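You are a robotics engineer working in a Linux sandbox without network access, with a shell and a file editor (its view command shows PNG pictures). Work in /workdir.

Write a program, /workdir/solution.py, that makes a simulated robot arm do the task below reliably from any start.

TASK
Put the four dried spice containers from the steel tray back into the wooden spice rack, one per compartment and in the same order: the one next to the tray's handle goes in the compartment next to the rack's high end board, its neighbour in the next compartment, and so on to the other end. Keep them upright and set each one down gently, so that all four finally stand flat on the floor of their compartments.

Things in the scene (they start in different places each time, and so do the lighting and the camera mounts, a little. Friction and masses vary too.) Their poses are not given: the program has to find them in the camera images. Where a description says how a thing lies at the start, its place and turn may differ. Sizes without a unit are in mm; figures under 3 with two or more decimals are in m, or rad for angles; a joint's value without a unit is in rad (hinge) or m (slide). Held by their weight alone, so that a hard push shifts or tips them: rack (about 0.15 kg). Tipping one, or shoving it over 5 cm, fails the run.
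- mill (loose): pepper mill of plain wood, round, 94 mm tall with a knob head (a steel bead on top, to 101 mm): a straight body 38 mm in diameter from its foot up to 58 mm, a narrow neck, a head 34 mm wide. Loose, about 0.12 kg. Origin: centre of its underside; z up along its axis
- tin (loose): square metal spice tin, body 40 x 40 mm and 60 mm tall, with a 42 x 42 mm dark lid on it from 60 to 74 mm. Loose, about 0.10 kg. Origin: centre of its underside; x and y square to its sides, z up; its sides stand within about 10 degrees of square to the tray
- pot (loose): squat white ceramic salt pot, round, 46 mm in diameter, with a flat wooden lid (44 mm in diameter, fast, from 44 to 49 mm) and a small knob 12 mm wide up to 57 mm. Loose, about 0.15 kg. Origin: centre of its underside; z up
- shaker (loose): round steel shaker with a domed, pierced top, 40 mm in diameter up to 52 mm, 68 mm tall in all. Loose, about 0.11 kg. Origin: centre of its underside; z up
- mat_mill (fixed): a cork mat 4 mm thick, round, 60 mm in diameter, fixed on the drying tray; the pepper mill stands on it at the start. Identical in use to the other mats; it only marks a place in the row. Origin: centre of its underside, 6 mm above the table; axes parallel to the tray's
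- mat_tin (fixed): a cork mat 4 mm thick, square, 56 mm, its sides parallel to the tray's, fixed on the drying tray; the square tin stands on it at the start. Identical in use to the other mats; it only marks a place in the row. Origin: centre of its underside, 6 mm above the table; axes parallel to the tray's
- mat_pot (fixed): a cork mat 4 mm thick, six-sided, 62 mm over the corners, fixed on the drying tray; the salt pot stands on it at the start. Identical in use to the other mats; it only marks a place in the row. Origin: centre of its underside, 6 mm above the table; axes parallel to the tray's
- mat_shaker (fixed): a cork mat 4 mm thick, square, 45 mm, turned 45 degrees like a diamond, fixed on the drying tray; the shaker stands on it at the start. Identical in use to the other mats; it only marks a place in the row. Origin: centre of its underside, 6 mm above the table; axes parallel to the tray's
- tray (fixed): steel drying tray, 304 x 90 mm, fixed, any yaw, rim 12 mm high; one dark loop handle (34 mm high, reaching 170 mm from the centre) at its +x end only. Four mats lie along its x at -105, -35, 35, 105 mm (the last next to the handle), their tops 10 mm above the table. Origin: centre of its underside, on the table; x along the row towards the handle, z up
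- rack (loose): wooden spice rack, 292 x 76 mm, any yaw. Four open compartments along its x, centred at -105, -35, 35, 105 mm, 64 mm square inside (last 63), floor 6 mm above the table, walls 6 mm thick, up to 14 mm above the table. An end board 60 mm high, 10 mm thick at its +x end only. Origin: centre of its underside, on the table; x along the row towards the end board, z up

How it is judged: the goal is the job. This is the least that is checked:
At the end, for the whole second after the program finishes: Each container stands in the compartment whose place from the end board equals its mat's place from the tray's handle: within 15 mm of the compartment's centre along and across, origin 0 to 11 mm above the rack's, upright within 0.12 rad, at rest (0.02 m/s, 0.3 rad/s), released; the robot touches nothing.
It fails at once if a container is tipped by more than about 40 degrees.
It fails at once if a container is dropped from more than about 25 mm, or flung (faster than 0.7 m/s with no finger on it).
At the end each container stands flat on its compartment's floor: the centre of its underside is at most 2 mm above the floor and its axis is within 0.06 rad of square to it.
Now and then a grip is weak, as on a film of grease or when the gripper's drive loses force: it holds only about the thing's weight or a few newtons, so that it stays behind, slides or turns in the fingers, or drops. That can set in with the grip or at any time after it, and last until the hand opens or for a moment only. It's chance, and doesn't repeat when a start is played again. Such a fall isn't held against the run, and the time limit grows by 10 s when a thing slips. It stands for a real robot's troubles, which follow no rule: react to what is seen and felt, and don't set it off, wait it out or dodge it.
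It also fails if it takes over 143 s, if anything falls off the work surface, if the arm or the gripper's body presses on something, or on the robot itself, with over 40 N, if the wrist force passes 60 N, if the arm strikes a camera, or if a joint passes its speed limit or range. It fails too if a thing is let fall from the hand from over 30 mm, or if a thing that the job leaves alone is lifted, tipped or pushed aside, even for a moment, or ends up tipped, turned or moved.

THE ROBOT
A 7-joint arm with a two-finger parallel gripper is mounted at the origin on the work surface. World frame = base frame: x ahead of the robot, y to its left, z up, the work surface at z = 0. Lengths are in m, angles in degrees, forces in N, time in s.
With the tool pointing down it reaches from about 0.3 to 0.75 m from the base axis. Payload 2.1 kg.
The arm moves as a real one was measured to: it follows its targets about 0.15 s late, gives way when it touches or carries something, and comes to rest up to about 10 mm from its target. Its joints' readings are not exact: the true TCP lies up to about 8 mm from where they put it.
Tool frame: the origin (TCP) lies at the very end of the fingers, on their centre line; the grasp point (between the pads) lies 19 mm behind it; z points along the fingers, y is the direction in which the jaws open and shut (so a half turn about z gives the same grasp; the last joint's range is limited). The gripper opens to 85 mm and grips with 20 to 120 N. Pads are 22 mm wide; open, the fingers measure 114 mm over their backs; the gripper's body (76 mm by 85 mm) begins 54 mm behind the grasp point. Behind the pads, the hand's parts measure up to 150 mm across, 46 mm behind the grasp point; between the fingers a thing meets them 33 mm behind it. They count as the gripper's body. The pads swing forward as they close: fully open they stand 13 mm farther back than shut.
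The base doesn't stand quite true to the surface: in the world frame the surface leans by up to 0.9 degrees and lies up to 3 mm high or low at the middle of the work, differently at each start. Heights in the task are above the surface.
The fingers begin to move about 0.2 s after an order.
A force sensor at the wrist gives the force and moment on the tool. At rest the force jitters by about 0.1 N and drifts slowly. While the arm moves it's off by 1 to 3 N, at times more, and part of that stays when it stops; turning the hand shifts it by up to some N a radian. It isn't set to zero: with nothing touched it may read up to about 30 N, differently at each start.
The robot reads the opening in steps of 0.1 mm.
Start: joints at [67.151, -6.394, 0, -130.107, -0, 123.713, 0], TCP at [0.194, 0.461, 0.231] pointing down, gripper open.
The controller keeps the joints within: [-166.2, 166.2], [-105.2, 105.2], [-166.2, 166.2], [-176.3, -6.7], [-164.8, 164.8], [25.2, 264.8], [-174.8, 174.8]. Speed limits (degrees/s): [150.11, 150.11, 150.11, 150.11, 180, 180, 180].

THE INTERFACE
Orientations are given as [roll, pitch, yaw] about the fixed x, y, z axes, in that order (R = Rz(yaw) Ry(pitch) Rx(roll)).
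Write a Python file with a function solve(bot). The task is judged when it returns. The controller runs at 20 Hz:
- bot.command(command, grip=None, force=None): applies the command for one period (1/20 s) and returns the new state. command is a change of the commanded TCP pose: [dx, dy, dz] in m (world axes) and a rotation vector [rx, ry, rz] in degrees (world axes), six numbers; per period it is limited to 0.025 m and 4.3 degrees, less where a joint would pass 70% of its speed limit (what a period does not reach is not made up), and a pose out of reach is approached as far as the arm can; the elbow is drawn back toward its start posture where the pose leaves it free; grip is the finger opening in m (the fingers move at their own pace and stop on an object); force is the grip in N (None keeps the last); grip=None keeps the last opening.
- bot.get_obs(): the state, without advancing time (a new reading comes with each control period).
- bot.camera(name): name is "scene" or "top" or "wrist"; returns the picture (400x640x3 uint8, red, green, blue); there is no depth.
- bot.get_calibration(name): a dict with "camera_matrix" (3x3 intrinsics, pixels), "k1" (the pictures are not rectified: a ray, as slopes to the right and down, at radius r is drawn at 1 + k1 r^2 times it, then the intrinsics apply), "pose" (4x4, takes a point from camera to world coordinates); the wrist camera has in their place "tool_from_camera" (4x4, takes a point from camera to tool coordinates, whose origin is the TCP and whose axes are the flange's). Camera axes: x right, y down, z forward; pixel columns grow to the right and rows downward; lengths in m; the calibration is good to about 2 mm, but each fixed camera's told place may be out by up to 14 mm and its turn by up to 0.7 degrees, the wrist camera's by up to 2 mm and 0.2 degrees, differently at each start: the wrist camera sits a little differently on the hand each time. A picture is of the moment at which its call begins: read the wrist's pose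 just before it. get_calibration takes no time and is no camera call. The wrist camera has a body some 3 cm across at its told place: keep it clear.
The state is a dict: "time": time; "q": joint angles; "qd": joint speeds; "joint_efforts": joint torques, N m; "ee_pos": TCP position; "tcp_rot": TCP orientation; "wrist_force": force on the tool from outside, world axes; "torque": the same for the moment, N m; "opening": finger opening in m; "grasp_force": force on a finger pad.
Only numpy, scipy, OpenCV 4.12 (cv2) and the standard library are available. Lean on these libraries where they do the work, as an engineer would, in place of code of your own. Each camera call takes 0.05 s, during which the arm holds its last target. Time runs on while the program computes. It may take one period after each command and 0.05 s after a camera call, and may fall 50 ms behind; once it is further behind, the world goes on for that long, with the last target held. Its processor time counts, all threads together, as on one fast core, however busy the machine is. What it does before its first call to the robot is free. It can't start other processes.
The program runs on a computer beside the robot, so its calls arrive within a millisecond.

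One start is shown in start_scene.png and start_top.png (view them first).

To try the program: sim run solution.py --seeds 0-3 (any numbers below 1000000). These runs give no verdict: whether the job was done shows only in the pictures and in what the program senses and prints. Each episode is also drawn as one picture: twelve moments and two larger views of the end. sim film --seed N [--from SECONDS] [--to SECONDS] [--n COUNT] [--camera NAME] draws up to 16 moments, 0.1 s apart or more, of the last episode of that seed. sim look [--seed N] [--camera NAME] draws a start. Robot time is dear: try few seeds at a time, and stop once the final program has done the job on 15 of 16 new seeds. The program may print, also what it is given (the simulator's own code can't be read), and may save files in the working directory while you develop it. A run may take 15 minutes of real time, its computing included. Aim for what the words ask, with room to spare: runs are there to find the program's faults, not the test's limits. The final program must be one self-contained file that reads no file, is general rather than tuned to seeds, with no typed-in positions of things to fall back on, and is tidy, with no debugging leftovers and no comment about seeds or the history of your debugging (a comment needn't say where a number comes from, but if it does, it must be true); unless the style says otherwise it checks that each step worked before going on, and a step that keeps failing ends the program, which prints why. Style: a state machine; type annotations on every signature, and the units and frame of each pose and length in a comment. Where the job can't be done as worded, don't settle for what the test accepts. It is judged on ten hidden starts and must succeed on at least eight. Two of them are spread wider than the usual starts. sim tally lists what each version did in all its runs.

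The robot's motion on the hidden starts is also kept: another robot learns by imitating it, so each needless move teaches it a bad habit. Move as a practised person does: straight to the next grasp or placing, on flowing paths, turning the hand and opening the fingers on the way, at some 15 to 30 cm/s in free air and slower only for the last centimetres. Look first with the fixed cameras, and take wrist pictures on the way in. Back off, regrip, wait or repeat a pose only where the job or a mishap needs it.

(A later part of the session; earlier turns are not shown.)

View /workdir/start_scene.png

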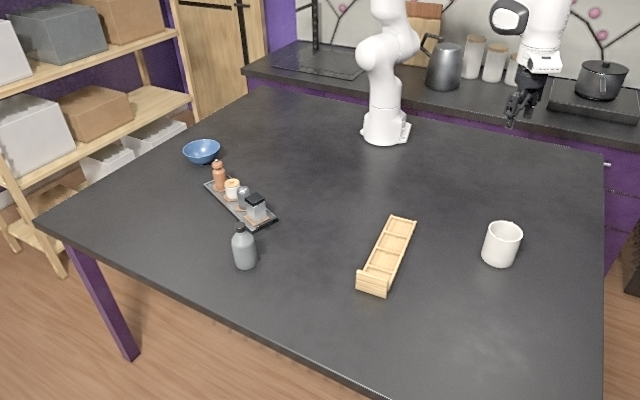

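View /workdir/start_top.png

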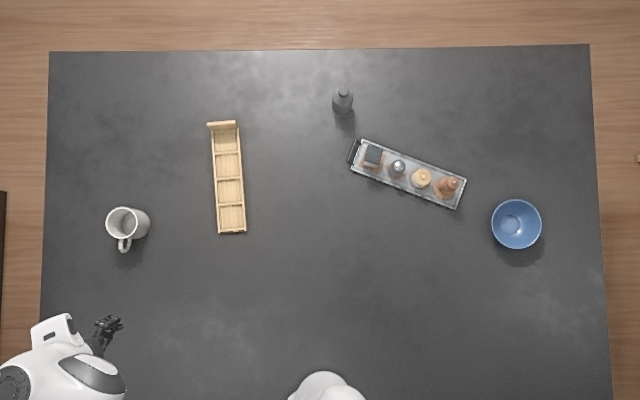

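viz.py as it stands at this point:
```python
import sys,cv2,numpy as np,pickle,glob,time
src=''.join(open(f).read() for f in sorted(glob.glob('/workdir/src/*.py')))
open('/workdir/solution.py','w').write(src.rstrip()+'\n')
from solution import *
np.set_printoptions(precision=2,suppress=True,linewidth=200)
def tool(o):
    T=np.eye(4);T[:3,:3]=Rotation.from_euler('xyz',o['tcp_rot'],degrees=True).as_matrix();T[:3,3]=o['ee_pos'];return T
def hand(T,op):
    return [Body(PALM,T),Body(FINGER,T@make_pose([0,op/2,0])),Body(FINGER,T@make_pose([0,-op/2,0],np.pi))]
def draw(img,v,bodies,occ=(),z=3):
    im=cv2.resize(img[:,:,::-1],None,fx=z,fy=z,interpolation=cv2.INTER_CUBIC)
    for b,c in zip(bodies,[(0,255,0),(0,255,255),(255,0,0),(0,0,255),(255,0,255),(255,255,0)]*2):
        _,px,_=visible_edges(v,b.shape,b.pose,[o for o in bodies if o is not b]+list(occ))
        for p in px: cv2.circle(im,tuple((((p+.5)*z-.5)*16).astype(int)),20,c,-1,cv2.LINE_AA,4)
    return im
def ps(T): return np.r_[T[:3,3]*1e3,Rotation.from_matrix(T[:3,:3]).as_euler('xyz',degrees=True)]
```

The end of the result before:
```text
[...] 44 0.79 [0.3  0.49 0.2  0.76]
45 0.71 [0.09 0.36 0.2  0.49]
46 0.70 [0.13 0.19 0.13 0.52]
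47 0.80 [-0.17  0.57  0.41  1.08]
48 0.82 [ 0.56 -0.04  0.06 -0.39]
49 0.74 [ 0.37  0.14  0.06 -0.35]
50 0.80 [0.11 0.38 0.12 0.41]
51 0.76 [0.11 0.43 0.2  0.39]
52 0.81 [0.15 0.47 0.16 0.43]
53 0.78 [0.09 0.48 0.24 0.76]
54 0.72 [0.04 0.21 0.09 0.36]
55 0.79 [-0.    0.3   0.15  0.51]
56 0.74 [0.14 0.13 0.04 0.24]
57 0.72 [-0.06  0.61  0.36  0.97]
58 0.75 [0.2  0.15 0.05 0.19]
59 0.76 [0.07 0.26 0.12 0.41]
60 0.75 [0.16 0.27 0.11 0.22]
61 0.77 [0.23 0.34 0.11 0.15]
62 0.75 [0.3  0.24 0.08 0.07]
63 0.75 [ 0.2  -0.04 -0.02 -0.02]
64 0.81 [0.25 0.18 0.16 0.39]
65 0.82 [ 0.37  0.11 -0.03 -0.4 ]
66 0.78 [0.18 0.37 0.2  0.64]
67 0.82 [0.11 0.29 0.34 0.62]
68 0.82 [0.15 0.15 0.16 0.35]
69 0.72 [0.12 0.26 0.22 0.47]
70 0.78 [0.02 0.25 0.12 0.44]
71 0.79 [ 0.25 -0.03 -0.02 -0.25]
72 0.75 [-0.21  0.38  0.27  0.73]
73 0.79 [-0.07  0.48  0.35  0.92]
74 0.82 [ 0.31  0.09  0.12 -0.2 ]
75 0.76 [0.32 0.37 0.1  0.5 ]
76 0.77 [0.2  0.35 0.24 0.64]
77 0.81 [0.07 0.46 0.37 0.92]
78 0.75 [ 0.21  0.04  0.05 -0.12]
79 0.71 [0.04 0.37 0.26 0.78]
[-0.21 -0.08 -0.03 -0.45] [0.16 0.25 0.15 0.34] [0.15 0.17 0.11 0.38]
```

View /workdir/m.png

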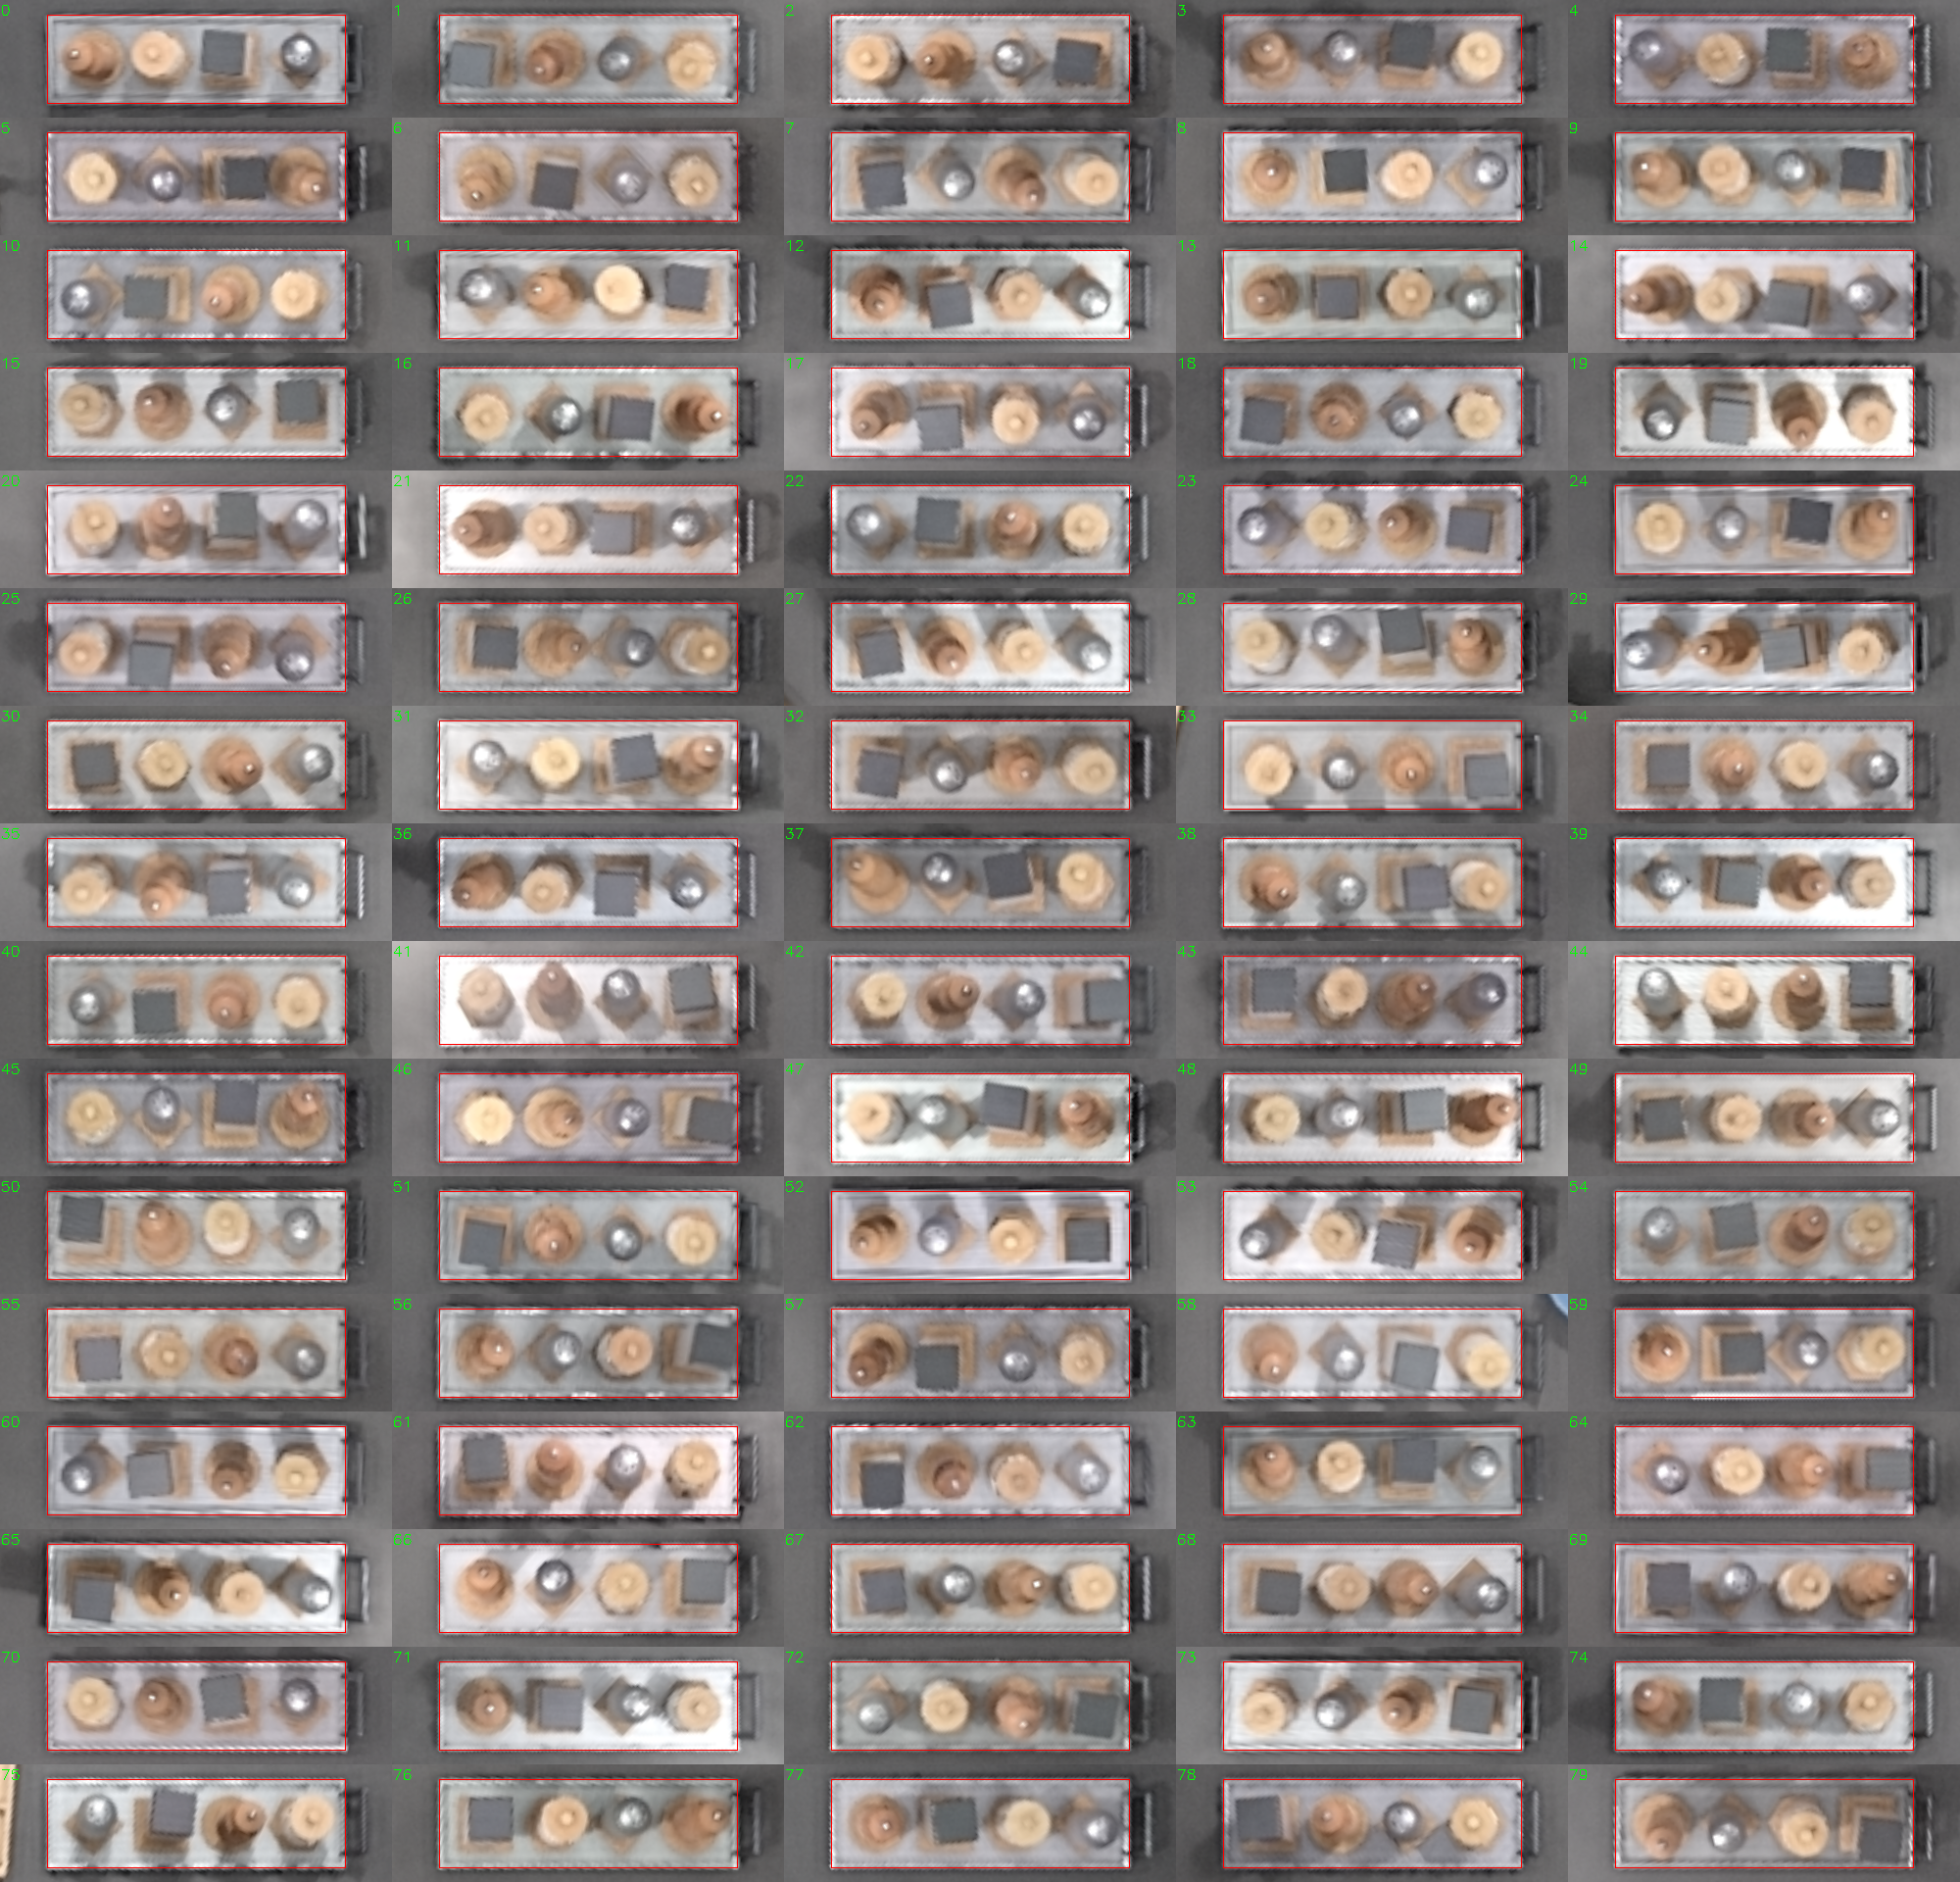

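```bash
cd /workdir; cat > t7.py <<'E'
from viz import *
L=pickle.load(open('data/looks.pkl','rb'));R=pickle.load(open('data/tray.pkl','rb'))
def grid(x,y,z):return np.stack(np.meshgrid(x,y,[z]),-1)[:,:,0]*MM
F=[];G=[]
for s in range(80):
    top=View(L[s,'top'][0],L[s,'top'][1],L[s,'top'][1]['pose']);p=R[s];fe=[]
    for q in (p,p@make_pose([0,0,0],np.pi)):
        lum=lambda *a:np.log(sample(top.lab,top.project(transform(q,grid(*a))))[...,0]+5)
        rim=lum([149,151,153],[-39,-31,-23,23,31,39],14).mean(1);N=(rim[[0,2,3,5]].mean()-rim[[1,4]].mean())
        z=lum(np.arange(158,180,2.),np.arange(-40,41,2.),25)
        fe.append([N,np.abs(np.diff(z,axis=0)).mean()*10,np.abs(np.diff(z,axis=1)).mean()*5])
    F.append(np.array(fe[0])-fe[1])
    ed=np.array([[search(top,k.shape,[p@make_pose([x,0,.01])],[],.005)[1] for k in KINDS] for x in ROW])
    col=[]
    for x in ROW:
        c=sample(top.lab,top.project(transform(p,grid(x/MM+np.arange(-10,11,2.),np.arange(-10,11,2.),70)))).reshape(-1,3)
        col.append([*np.median(c,0)-[0,256,256],c[:,0].std()])
    col=np.array(col);o=np.argsort(col[:,1]+col[:,2]);a=sorted(o[:2],key=lambda i:col[i,3]);b=sorted(o[2:],key=lambda i:col[i,0])
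    order=[b[0],a[0],b[1],a[1]];G.append(col[order])
    e=ed[order]
    if s<6 or list(linear_sum_assignment(-e)[1])!=[0,1,2,3]:print(s,order,col[order].round().tolist(),linear_sum_assignment(-e)[1],np.diag(e))
F=np.array(F);print(F.min(0),F.mean(0),F.std(0),np.sort(F.sum(1))[:8]);G=np.array(G);print(G.min(0),G.mean(0),G.max(0),sep='\n')
print((G[:,2]-G[:,0]).min(0),(G[:,2]-G[:,0]).max(0),(G[:,3]-G[:,1]).min(0))
ims=[]
for s in [0,1,2,3,5,11,14,19,21,26,27,41]:
  row=[]
  for n in('top','scene'):
    v=View(L[s,n][0],L[s,n][1],L[s,n][1]['pose']);d=np.linalg.norm(v.directions([0,0],[640,400]),axis=2)
    m=(d>.3).astype(np.uint8);im=L[s,n][0][:,:,::-1].copy();im[m>0]=(0,0,255);row.append(im[30:330,50:600])
  ims.append(np.hstack(row))
cv2.imwrite('m.png',np.vstack([np.hstack(ims[i:i+2]) for i in range(0,12,2)]))
E
python3 t7.py
```

View /workdir/m.png

```text
0 [np.int64(0), np.int64(2), np.int64(1), np.int64(3)] [[176.0, 23.0, 39.0, 16.0], [122.0, 0.0, -6.0, 1.0], [208.0, 18.0, 43.0, 7.0], [175.0, 2.0, -5.0, 38.0]] [2 1 3 0] [0.26 0.39 0.59 0.58]
1 [np.int64(1), np.int64(0), np.int64(3), np.int64(2)] [[143.0, 24.0, 35.0, 13.0], [139.0, -1.0, -8.0, 1.0], [197.0, 14.0, 48.0, 7.0], [149.0, 1.0, -2.0, 29.0]] [0 1 3 2] [0.37 0.24 0.49 0.53]
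2 [np.int64(1), np.int64(3), np.int64(0), np.int64(2)] [[142.0, 24.0, 43.0, 20.0], [106.0, 2.0, -8.0, 2.0], [210.0, 17.0, 49.0, 12.0], [175.0, 3.0, 0.0, 33.0]] [3 1 2 0] [0.31 0.49 0.57 0.42]
3 [np.int64(0), np.int64(2), np.int64(3), np.int64(1)] [[162.0, 17.0, 32.0, 19.0], [99.0, 0.0, -4.0, 1.0], [214.0, 11.0, 44.0, 8.0], [163.0, 5.0, -2.0, 34.0]] [3 1 2 0] [0.29 0.36 0.69 0.37]
4 [np.int64(3), np.int64(2), np.int64(1), np.int64(0)] [[145.0, 21.0, 32.0, 8.0], [104.0, -2.0, -3.0, 1.0], [176.0, 15.0, 42.0, 9.0], [149.0, 6.0, -8.0, 26.0]] [0 1 3 2] [0.24 0.3  0.52 0.35]
5 [np.int64(3), np.int64(2), np.int64(0), np.int64(1)] [[163.0, 21.0, 37.0, 16.0], [98.0, 2.0, -4.0, 1.0], [213.0, 11.0, 43.0, 9.0], [169.0, 7.0, -6.0, 34.0]] [3 1 2 0] [0.28 0.42 0.66 0.37]
6 [np.int64(0), np.int64(1), np.int64(3), np.int64(2)] [[166.0, 22.0, 44.0, 12.0], [106.0, 4.0, -4.0, 1.0], [184.0, 14.0, 41.0, 9.0], [169.0, 6.0, -2.0, 28.0]] [2 1 3 0] [0.2  0.44 0.62 0.28]
7 [np.int64(2), np.int64(0), np.int64(3), np.int64(1)] [[135.0, 22.0, 34.0, 23.0], [121.0, 2.0, -8.0, 1.0], [207.0, 16.0, 47.0, 8.0], [189.0, 2.0, -1.0, 30.0]] [2 1 3 0] [0.21 0.35 0.59 0.52]
8 [np.int64(0), np.int64(1), np.int64(2), np.int64(3)] [[166.0, 22.0, 36.0, 21.0], [103.0, 0.0, -3.0, 2.0], [213.0, 17.0, 46.0, 8.0], [195.0, 3.0, -4.0, 29.0]] [2 1 3 0] [0.18 0.67 0.64 0.33]
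9 [np.int64(0), np.int64(3), np.int64(1), np.int64(2)] [[167.0, 20.0, 37.0, 16.0], [97.0, 2.0, -7.0, 1.0], [195.0, 17.0, 45.0, 6.0], [182.0, -0.0, -1.0, 28.0]] [2 1 3 0] [0.31 0.68 0.52 0.39]
10 [np.int64(2), np.int64(1), np.int64(3), np.int64(0)] [[183.0, 25.0, 41.0, 15.0], [127.0, -1.0, -2.0, 1.0], [217.0, 15.0, 48.0, 6.0], [184.0, 2.0, -6.0, 31.0]] [2 1 3 0] [0.25 0.31 0.65 0.52]
11 [np.int64(1), np.int64(3), np.int64(2), np.int64(0)] [[186.0, 24.0, 47.0, 11.0], [125.0, 3.0, -6.0, 1.0], [228.0, 11.0, 48.0, 6.0], [183.0, 2.0, -1.0, 37.0]] [0 1 3 2] [0.35 0.58 0.64 0.43]
13 [np.int64(0), np.int64(1), np.int64(2), np.int64(3)] [[139.0, 18.0, 32.0, 16.0], [117.0, 2.0, -6.0, 2.0], [182.0, 14.0, 45.0, 10.0], [168.0, -2.0, 2.0, 34.0]] [3 1 2 0] [0.28 0.54 0.58 0.43]
14 [np.int64(0), np.int64(2), np.int64(1), np.int64(3)] [[136.0, 20.0, 32.0, 20.0], [130.0, 1.0, -4.0, 3.0], [201.0, 12.0, 40.0, 9.0], [181.0, 4.0, -4.0, 36.0]] [3 1 2 0] [0.39 0.35 0.43 0.33]
15 [np.int64(1), np.int64(3), np.int64(0), np.int64(2)] [[154.0, 20.0, 32.0, 15.0], [120.0, -1.0, -3.0, 1.0], [180.0, 11.0, 38.0, 10.0], [178.0, 2.0, -1.0, 34.0]] [0 1 3 2] [0.24 0.43 0.47 0.53]
16 [np.int64(3), np.int64(2), np.int64(0), np.int64(1)] [[147.0, 27.0, 42.0, 26.0], [121.0, 4.0, -7.0, 2.0], [202.0, 12.0, 46.0, 8.0], [173.0, -1.0, 1.0, 39.0]] [3 1 2 0] [0.3  0.46 0.6  0.52]
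17 [np.int64(0), np.int64(1), np.int64(2), np.int64(3)] [[154.0, 19.0, 30.0, 15.0], [144.0, 2.0, -7.0, 2.0], [211.0, 15.0, 43.0, 11.0], [169.0, 4.0, -4.0, 35.0]] [3 1 2 0] [0.4  0.24 0.65 0.31]
18 [np.int64(1), np.int64(0), np.int64(3), np.int64(2)] [[149.0, 21.0, 34.0, 11.0], [114.0, 2.0, -8.0, 2.0], [200.0, 10.0, 43.0, 6.0], [173.0, 2.0, -5.0, 29.0]] [0 1 3 2] [0.35 0.37 0.52 0.51]
20 [np.int64(1), np.int64(2), np.int64(0), np.int64(3)] [[153.0, 22.0, 30.0, 19.0], [125.0, -1.0, -2.0, 1.0], [197.0, 15.0, 43.0, 8.0], [200.0, 4.0, -5.0, 32.0]] [2 1 3 0] [0.15 0.36 0.51 0.41]
21 [np.int64(0), np.int64(2), np.int64(1), np.int64(3)] [[162.0, 22.0, 33.0, 16.0], [152.0, 4.0, -6.0, 2.0], [206.0, 16.0, 39.0, 7.0], [170.0, 4.0, 0.0, 36.0]] [3 1 2 0] [0.41 0.35 0.48 0.48]
22 [np.int64(2), np.int64(1), np.int64(3), np.int64(0)] [[158.0, 21.0, 33.0, 21.0], [118.0, -0.0, -6.0, 1.0], [210.0, 11.0, 43.0, 10.0], [192.0, 1.0, -4.0, 29.0]] [0 1 3 2] [0.29 0.25 0.59 0.37]
23 [np.int64(2), np.int64(3), np.int64(1), np.int64(0)] [[158.0, 20.0, 35.0, 16.0], [121.0, 4.0, -10.0, 1.0], [197.0, 10.0, 45.0, 9.0], [180.0, 6.0, -8.0, 35.0]] [3 1 2 0] [0.27 0.45 0.51 0.4 ]
24 [np.int64(3), np.int64(2), np.int64(0), np.int64(1)] [[158.0, 23.0, 43.0, 13.0], [92.0, 2.0, -6.0, 1.0], [195.0, 12.0, 47.0, 6.0], [171.0, 4.0, -2.0, 31.0]] [2 1 3 0] [0.26 0.45 0.6  0.49]
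25 [np.int64(2), np.int64(1), np.int64(0), np.int64(3)] [[155.0, 20.0, 28.0, 20.0], [138.0, 0.0, -7.0, 2.0], [196.0, 18.0, 39.0, 7.0], [174.0, 6.0, -6.0, 31.0]] [3 1 2 0] [0.27 0.23 0.51 0.36]
26 [np.int64(1), np.int64(0), np.int64(3), np.int64(2)] [[147.0, 20.0, 39.0, 9.0], [116.0, 2.0, -5.0, 2.0], [167.0, 13.0, 42.0, 14.0], [141.0, 2.0, -3.0, 30.0]] [3 1 2 0] [0.26 0.49 0.52 0.45]
27 [np.int64(1), np.int64(0), np.int64(2), np.int64(3)] [[155.0, 23.0, 36.0, 23.0], [128.0, 2.0, -6.0, 1.0], [212.0, 13.0, 44.0, 8.0], [200.0, -0.0, -2.0, 32.0]] [3 1 2 0] [0.32 0.31 0.39 0.63]
28 [np.int64(3), np.int64(2), np.int64(0), np.int64(1)] [[148.0, 20.0, 37.0, 25.0], [118.0, 0.0, -4.0, 1.0], [199.0, 9.0, 40.0, 8.0], [182.0, 4.0, -4.0, 29.0]] [2 1 3 0] [0.22 0.25 0.45 0.5 ]
29 [np.int64(1), np.int64(2), np.int64(3), np.int64(0)] [[140.0, 21.0, 40.0, 21.0], [143.0, 0.0, -4.0, 1.0], [201.0, 13.0, 41.0, 13.0], [173.0, 2.0, -6.0, 39.0]] [3 1 2 0] [0.31 0.28 0.49 0.42]
30 [np.int64(2), np.int64(0), np.int64(1), np.int64(3)] [[171.0, 27.0, 44.0, 15.0], [121.0, 0.0, -2.0, 1.0], [194.0, 10.0, 46.0, 6.0], [179.0, 0.0, 1.0, 35.0]] [2 1 3 0] [0.25 0.59 0.54 0.31]
32 [np.int64(2), np.int64(0), np.int64(3), np.int64(1)] [[162.0, 23.0, 38.0, 14.0], [121.0, 4.0, -7.0, 2.0], [190.0, 11.0, 41.0, 6.0], [166.0, 3.0, 1.0, 37.0]] [3 1 2 0] [0.23 0.42 0.6  0.41]
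33 [np.int64(2), np.int64(3), np.int64(0), np.int64(1)] [[171.0, 25.0, 43.0, 17.0], [138.0, 1.0, -6.0, 2.0], [206.0, 14.0, 47.0, 10.0], [191.0, 2.0, 0.0, 32.0]] [2 1 3 0] [0.31 0.35 0.61 0.61]
34 [np.int64(1), np.int64(0), np.int64(2), np.int64(3)] [[176.0, 22.0, 36.0, 19.0], [124.0, 3.0, -3.0, 2.0], [201.0, 13.0, 44.0, 9.0], [171.0, 2.0, -2.0, 32.0]] [2 1 3 0] [0.2  0.62 0.55 0.51]
35 [np.int64(1), np.int64(2), np.int64(0), np.int64(3)] [[166.0, 23.0, 38.0, 21.0], [141.0, 2.0, -7.0, 1.0], [203.0, 12.0, 41.0, 9.0], [195.0, -0.0, -1.0, 29.0]] [3 1 2 0] [0.23 0.35 0.47 0.39]
36 [np.int64(0), np.int64(2), np.int64(1), np.int64(3)] [[154.0, 24.0, 39.0, 12.0], [139.0, 4.0, -9.0, 1.0], [193.0, 14.0, 40.0, 7.0], [177.0, 2.0, -7.0, 33.0]] [2 1 3 0] [0.29 0.3  0.56 0.47]
37 [np.int64(0), np.int64(2), np.int64(3), np.int64(1)] [[166.0, 22.0, 47.0, 10.0], [100.0, 2.0, -6.0, 1.0], [196.0, 12.0, 48.0, 9.0], [166.0, 2.0, -2.0, 33.0]] [3 1 2 0] [0.34 0.3  0.64 0.44]
38 [np.int64(0), np.int64(2), np.int64(3), np.int64(1)] [[168.0, 26.0, 41.0, 18.0], [131.0, 4.0, -9.0, 2.0], [193.0, 14.0, 43.0, 9.0], [179.0, 0.0, -1.0, 26.0]] [2 1 3 0] [0.29 0.39 0.56 0.3 ]
39 [np.int64(2), np.int64(1), np.int64(3), np.int64(0)] [[140.0, 21.0, 35.0, 20.0], [134.0, -2.0, -4.0, 2.0], [199.0, 10.0, 35.0, 9.0], [173.0, -0.0, -3.0, 39.0]] [3 1 2 0] [0.35 0.48 0.47 0.43]
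41 [np.int64(1), np.int64(3), np.int64(0), np.int64(2)] [[157.0, 17.0, 18.0, 9.0], [137.0, 1.0, -4.0, 1.0], [208.0, 13.0, 30.0, 8.0], [177.0, 4.0, -2.0, 33.0]] [3 1 2 0] [0.34 0.35 0.44 0.5 ]
42 [np.int64(1), np.int64(3), np.int64(0), np.int64(2)] [[126.0, 19.0, 30.0, 22.0], [130.0, -0.0, -7.0, 2.0], [201.0, 10.0, 43.0, 11.0], [165.0, 3.0, -6.0, 36.0]] [3 1 2 0] [0.3  0.31 0.55 0.5 ]
44 [np.int64(2), np.int64(3), np.int64(1), np.int64(0)] [[141.0, 20.0, 35.0, 24.0], [124.0, 1.0, -5.0, 3.0], [214.0, 13.0, 42.0, 11.0], [183.0, -0.0, 1.0, 32.0]] [3 1 2 0] [0.29 0.47 0.45 0.59]
45 [np.int64(3), np.int64(2), np.int64(0), np.int64(1)] [[160.0, 24.0, 38.0, 17.0], [119.0, 4.0, -8.0, 2.0], [193.0, 8.0, 47.0, 8.0], [173.0, 3.0, -5.0, 26.0]] [3 1 2 0] [0.27 0.35 0.54 0.38]
46 [np.int64(1), np.int64(3), np.int64(0), np.int64(2)] [[171.0, 22.0, 39.0, 18.0], [114.0, 2.0, -3.0, 1.0], [230.0, 7.0, 50.0, 4.0], [161.0, 6.0, -7.0, 30.0]] [2 1 3 0] [0.26 0.25 0.65 0.5 ]
48 [np.int64(3), np.int64(2), np.int64(0), np.int64(1)] [[134.0, 26.0, 41.0, 28.0], [155.0, -1.0, -5.0, 4.0], [200.0, 8.0, 41.0, 12.0], [193.0, 2.0, -2.0, 30.0]] [3 1 2 0] [0.39 0.46 0.54 0.53]
49 [np.int64(2), np.int64(0), np.int64(1), np.int64(3)] [[137.0, 20.0, 33.0, 19.0], [113.0, 0.0, -2.0, 2.0], [200.0, 14.0, 43.0, 13.0], [179.0, 2.0, 1.0, 31.0]] [3 1 2 0] [0.38 0.31 0.55 0.58]
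50 [np.int64(1), np.int64(0), np.int64(2), np.int64(3)] [[168.0, 22.0, 41.0, 13.0], [113.0, 0.0, -5.0, 2.0], [197.0, 9.0, 44.0, 6.0], [167.0, 0.0, -1.0, 31.0]] [2 1 3 0] [0.25 0.35 0.51 0.4 ]
51 [np.int64(1), np.int64(0), np.int64(3), np.int64(2)] [[162.0, 24.0, 36.0, 20.0], [122.0, -0.0, -7.0, 1.0], [202.0, 10.0, 46.0, 7.0], [165.0, 0.0, -3.0, 35.0]] [2 1 3 0] [0.28 0.39 0.57 0.61]
52 [np.int64(0), np.int64(3), np.int64(2), np.int64(1)] [[167.0, 21.0, 39.0, 21.0], [120.0, 1.0, -5.0, 2.0], [204.0, 16.0, 48.0, 12.0], [198.0, 5.0, -7.0, 26.0]] [3 1 2 0] [0.3  0.38 0.56 0.55]
53 [np.int64(3), np.int64(2), np.int64(1), np.int64(0)] [[132.0, 24.0, 36.0, 26.0], [140.0, 4.0, -7.0, 4.0], [197.0, 13.0, 41.0, 12.0], [178.0, 3.0, -3.0, 36.0]] [3 1 2 0] [0.31 0.39 0.44 0.64]
54 [np.int64(2), np.int64(1), np.int64(3), np.int64(0)] [[138.0, 23.0, 33.0, 17.0], [121.0, -0.0, -3.0, 2.0], [167.0, 10.0, 40.0, 8.0], [170.0, 0.0, -3.0, 23.0]] [3 1 2 0] [0.44 0.33 0.38 0.44]
56 [np.int64(0), np.int64(3), np.int64(2), np.int64(1)] [[165.0, 23.0, 37.0, 18.0], [105.0, -0.0, -5.0, 2.0], [180.0, 21.0, 42.0, 7.0], [178.0, 1.0, -3.0, 28.0]] [2 1 3 0] [0.25 0.33 0.58 0.28]
57 [np.int64(0), np.int64(1), np.int64(3), np.int64(2)] [[119.0, 23.0, 35.0, 14.0], [107.0, -0.0, -4.0, 2.0], [186.0, 14.0, 39.0, 9.0], [164.0, 4.0, -6.0, 30.0]] [3 1 2 0] [0.41 0.32 0.58 0.32]
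58 [np.int64(0), np.int64(2), np.int64(3), np.int64(1)] [[176.0, 22.0, 35.0, 13.0], [150.0, -0.0, -6.0, 1.0], [211.0, 9.0, 46.0, 6.0], [191.0, 2.0, -4.0, 30.0]] [2 1 3 0] [0.29 0.3  0.52 0.58]
59 [np.int64(0), np.int64(1), np.int64(3), np.int64(2)] [[159.0, 26.0, 39.0, 23.0], [114.0, 1.0, -4.0, 2.0], [195.0, 12.0, 46.0, 9.0], [176.0, 4.0, -4.0, 31.0]] [2 1 3 0] [0.22 0.62 0.45 0.34]
60 [np.int64(2), np.int64(1), np.int64(3), np.int64(0)] [[137.0, 19.0, 32.0, 18.0], [146.0, 2.0, -6.0, 2.0], [202.0, 10.0, 45.0, 9.0], [166.0, 2.0, -5.0, 36.0]] [3 1 2 0] [0.26 0.29 0.56 0.55]
61 [np.int64(1), np.int64(0), np.int64(3), np.int64(2)] [[148.0, 30.0, 37.0, 20.0], [126.0, 3.0, -4.0, 2.0], [203.0, 16.0, 46.0, 7.0], [196.0, 8.0, -2.0, 31.0]] [3 1 2 0] [0.29 0.47 0.51 0.55]
63 [np.int64(0), np.int64(2), np.int64(1), np.int64(3)] [[155.0, 24.0, 38.0, 19.0], [115.0, 2.0, -7.0, 1.0], [195.0, 14.0, 43.0, 10.0], [172.0, -0.0, -3.0, 34.0]] [3 1 2 0] [0.23 0.3  0.65 0.27]
64 [np.int64(2), np.int64(3), np.int64(1), np.int64(0)] [[173.0, 28.0, 43.0, 14.0], [134.0, 1.0, -3.0, 3.0], [212.0, 14.0, 44.0, 6.0], [181.0, 8.0, -4.0, 29.0]] [2 1 3 0] [0.25 0.48 0.61 0.58]
65 [np.int64(1), np.int64(0), np.int64(2), np.int64(3)] [[138.0, 19.0, 38.0, 24.0], [123.0, 2.0, -6.0, 1.0], [203.0, 15.0, 43.0, 11.0], [172.0, 0.0, -3.0, 35.0]] [3 1 2 0] [0.21 0.42 0.48 0.63]
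66 [np.int64(0), np.int64(3), np.int64(2), np.int64(1)] [[177.0, 27.0, 46.0, 15.0], [138.0, 0.0, -4.0, 1.0], [202.0, 13.0, 47.0, 5.0], [179.0, 4.0, -3.0, 36.0]] [2 1 3 0] [0.36 0.37 0.53 0.69]
67 [np.int64(2), np.int64(0), np.int64(3), np.int64(1)] [[159.0, 21.0, 40.0, 16.0], [123.0, 3.0, -8.0, 2.0], [208.0, 12.0, 46.0, 4.0], [175.0, 0.0, -1.0, 42.0]] [3 1 2 0] [0.29 0.55 0.6  0.4 ]
68 [np.int64(2), np.int64(0), np.int64(1), np.int64(3)] [[158.0, 22.0, 35.0, 14.0], [115.0, 2.0, -4.0, 1.0], [179.0, 16.0, 38.0, 5.0], [170.0, 2.0, -3.0, 35.0]] [0 1 3 2] [0.32 0.56 0.54 0.37]
69 [np.int64(3), np.int64(0), np.int64(2), np.int64(1)] [[156.0, 24.0, 41.0, 16.0], [114.0, 5.0, -6.0, 1.0], [183.0, 15.0, 39.0, 11.0], [162.0, 4.0, -6.0, 34.0]] [3 1 2 0] [0.24 0.44 0.59 0.37]
70 [np.int64(1), np.int64(2), np.int64(0), np.int64(3)] [[148.0, 20.0, 34.0, 15.0], [129.0, 2.0, -4.0, 1.0], [201.0, 12.0, 43.0, 7.0], [172.0, 6.0, -4.0, 34.0]] [3 1 2 0] [0.32 0.37 0.59 0.6 ]
72 [np.int64(2), np.int64(3), np.int64(1), np.int64(0)] [[170.0, 25.0, 39.0, 18.0], [107.0, -2.0, -4.0, 1.0], [200.0, 12.0, 44.0, 9.0], [176.0, -1.0, 0.0, 29.0]] [2 1 3 0] [0.3  0.15 0.62 0.32]
74 [np.int64(0), np.int64(1), np.int64(3), np.int64(2)] [[151.0, 23.0, 33.0, 14.0], [115.0, -0.0, -6.0, 2.0], [190.0, 13.0, 42.0, 10.0], [186.0, 0.0, -4.0, 32.0]] [2 1 3 0] [0.25 0.42 0.5  0.41]
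75 [np.int64(2), np.int64(1), np.int64(3), np.int64(0)] [[154.0, 22.0, 40.0, 21.0], [132.0, 4.0, -7.0, 1.0], [206.0, 15.0, 43.0, 10.0], [174.0, -0.0, -1.0, 34.0]] [3 1 2 0] [0.27 0.44 0.49 0.46]
77 [np.int64(0), np.int64(1), np.int64(2), np.int64(3)] [[161.0, 25.0, 36.0, 16.0], [107.0, -2.0, -4.0, 1.0], [198.0, 8.0, 42.0, 7.0], [175.0, 3.0, -4.0, 37.0]] [2 1 3 0] [0.3  0.39 0.58 0.27]
78 [np.int64(1), np.int64(0), np.int64(3), np.int64(2)] [[160.0, 24.0, 37.0, 17.0], [108.0, 2.0, -8.0, 2.0], [203.0, 13.0, 47.0, 10.0], [173.0, 4.0, -5.0, 34.0]] [3 1 2 0] [0.23 0.31 0.65 0.5 ]
79 [np.int64(0), np.int64(3), np.int64(2), np.int64(1)] [[149.0, 23.0, 35.0, 20.0], [102.0, 3.0, -3.0, 2.0], [203.0, 15.0, 47.0, 13.0], [160.0, 4.0, -2.0, 31.0]] [3 1 2 0] [0.27 0.27 0.59 0.32]
[ 0.08  0.03 -0.01] [0.35 0.22 0.26] [0.09 0.1  0.16] [0.42 0.48 0.49 0.53 0.54 0.55 0.56 0.57]
[[118.75  17.47  17.93   8.18]
 [ 92.49  -2.25  -9.91   0.57]
 [166.78   7.04  29.73   3.76]
 [127.1   -2.    -8.15  22.75]]
[[154.55  22.45  36.55  17.39]
 [122.97   1.39  -5.55   1.63]
 [199.61  12.99  43.21   8.68]
 [175.43   2.35  -2.73  32.43]]
[[185.6   29.87  47.31  27.55]
 [155.87   5.39  -1.89   4.26]
 [230.17  21.04  50.05  14.08]
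 [212.31   8.45   1.72  42.67]]
[ 14.16 -17.57  -2.38 -18.44] [75.24 -1.95 13.32  4.63] [ 4.93 -5.37 -4.75 20.45]
```

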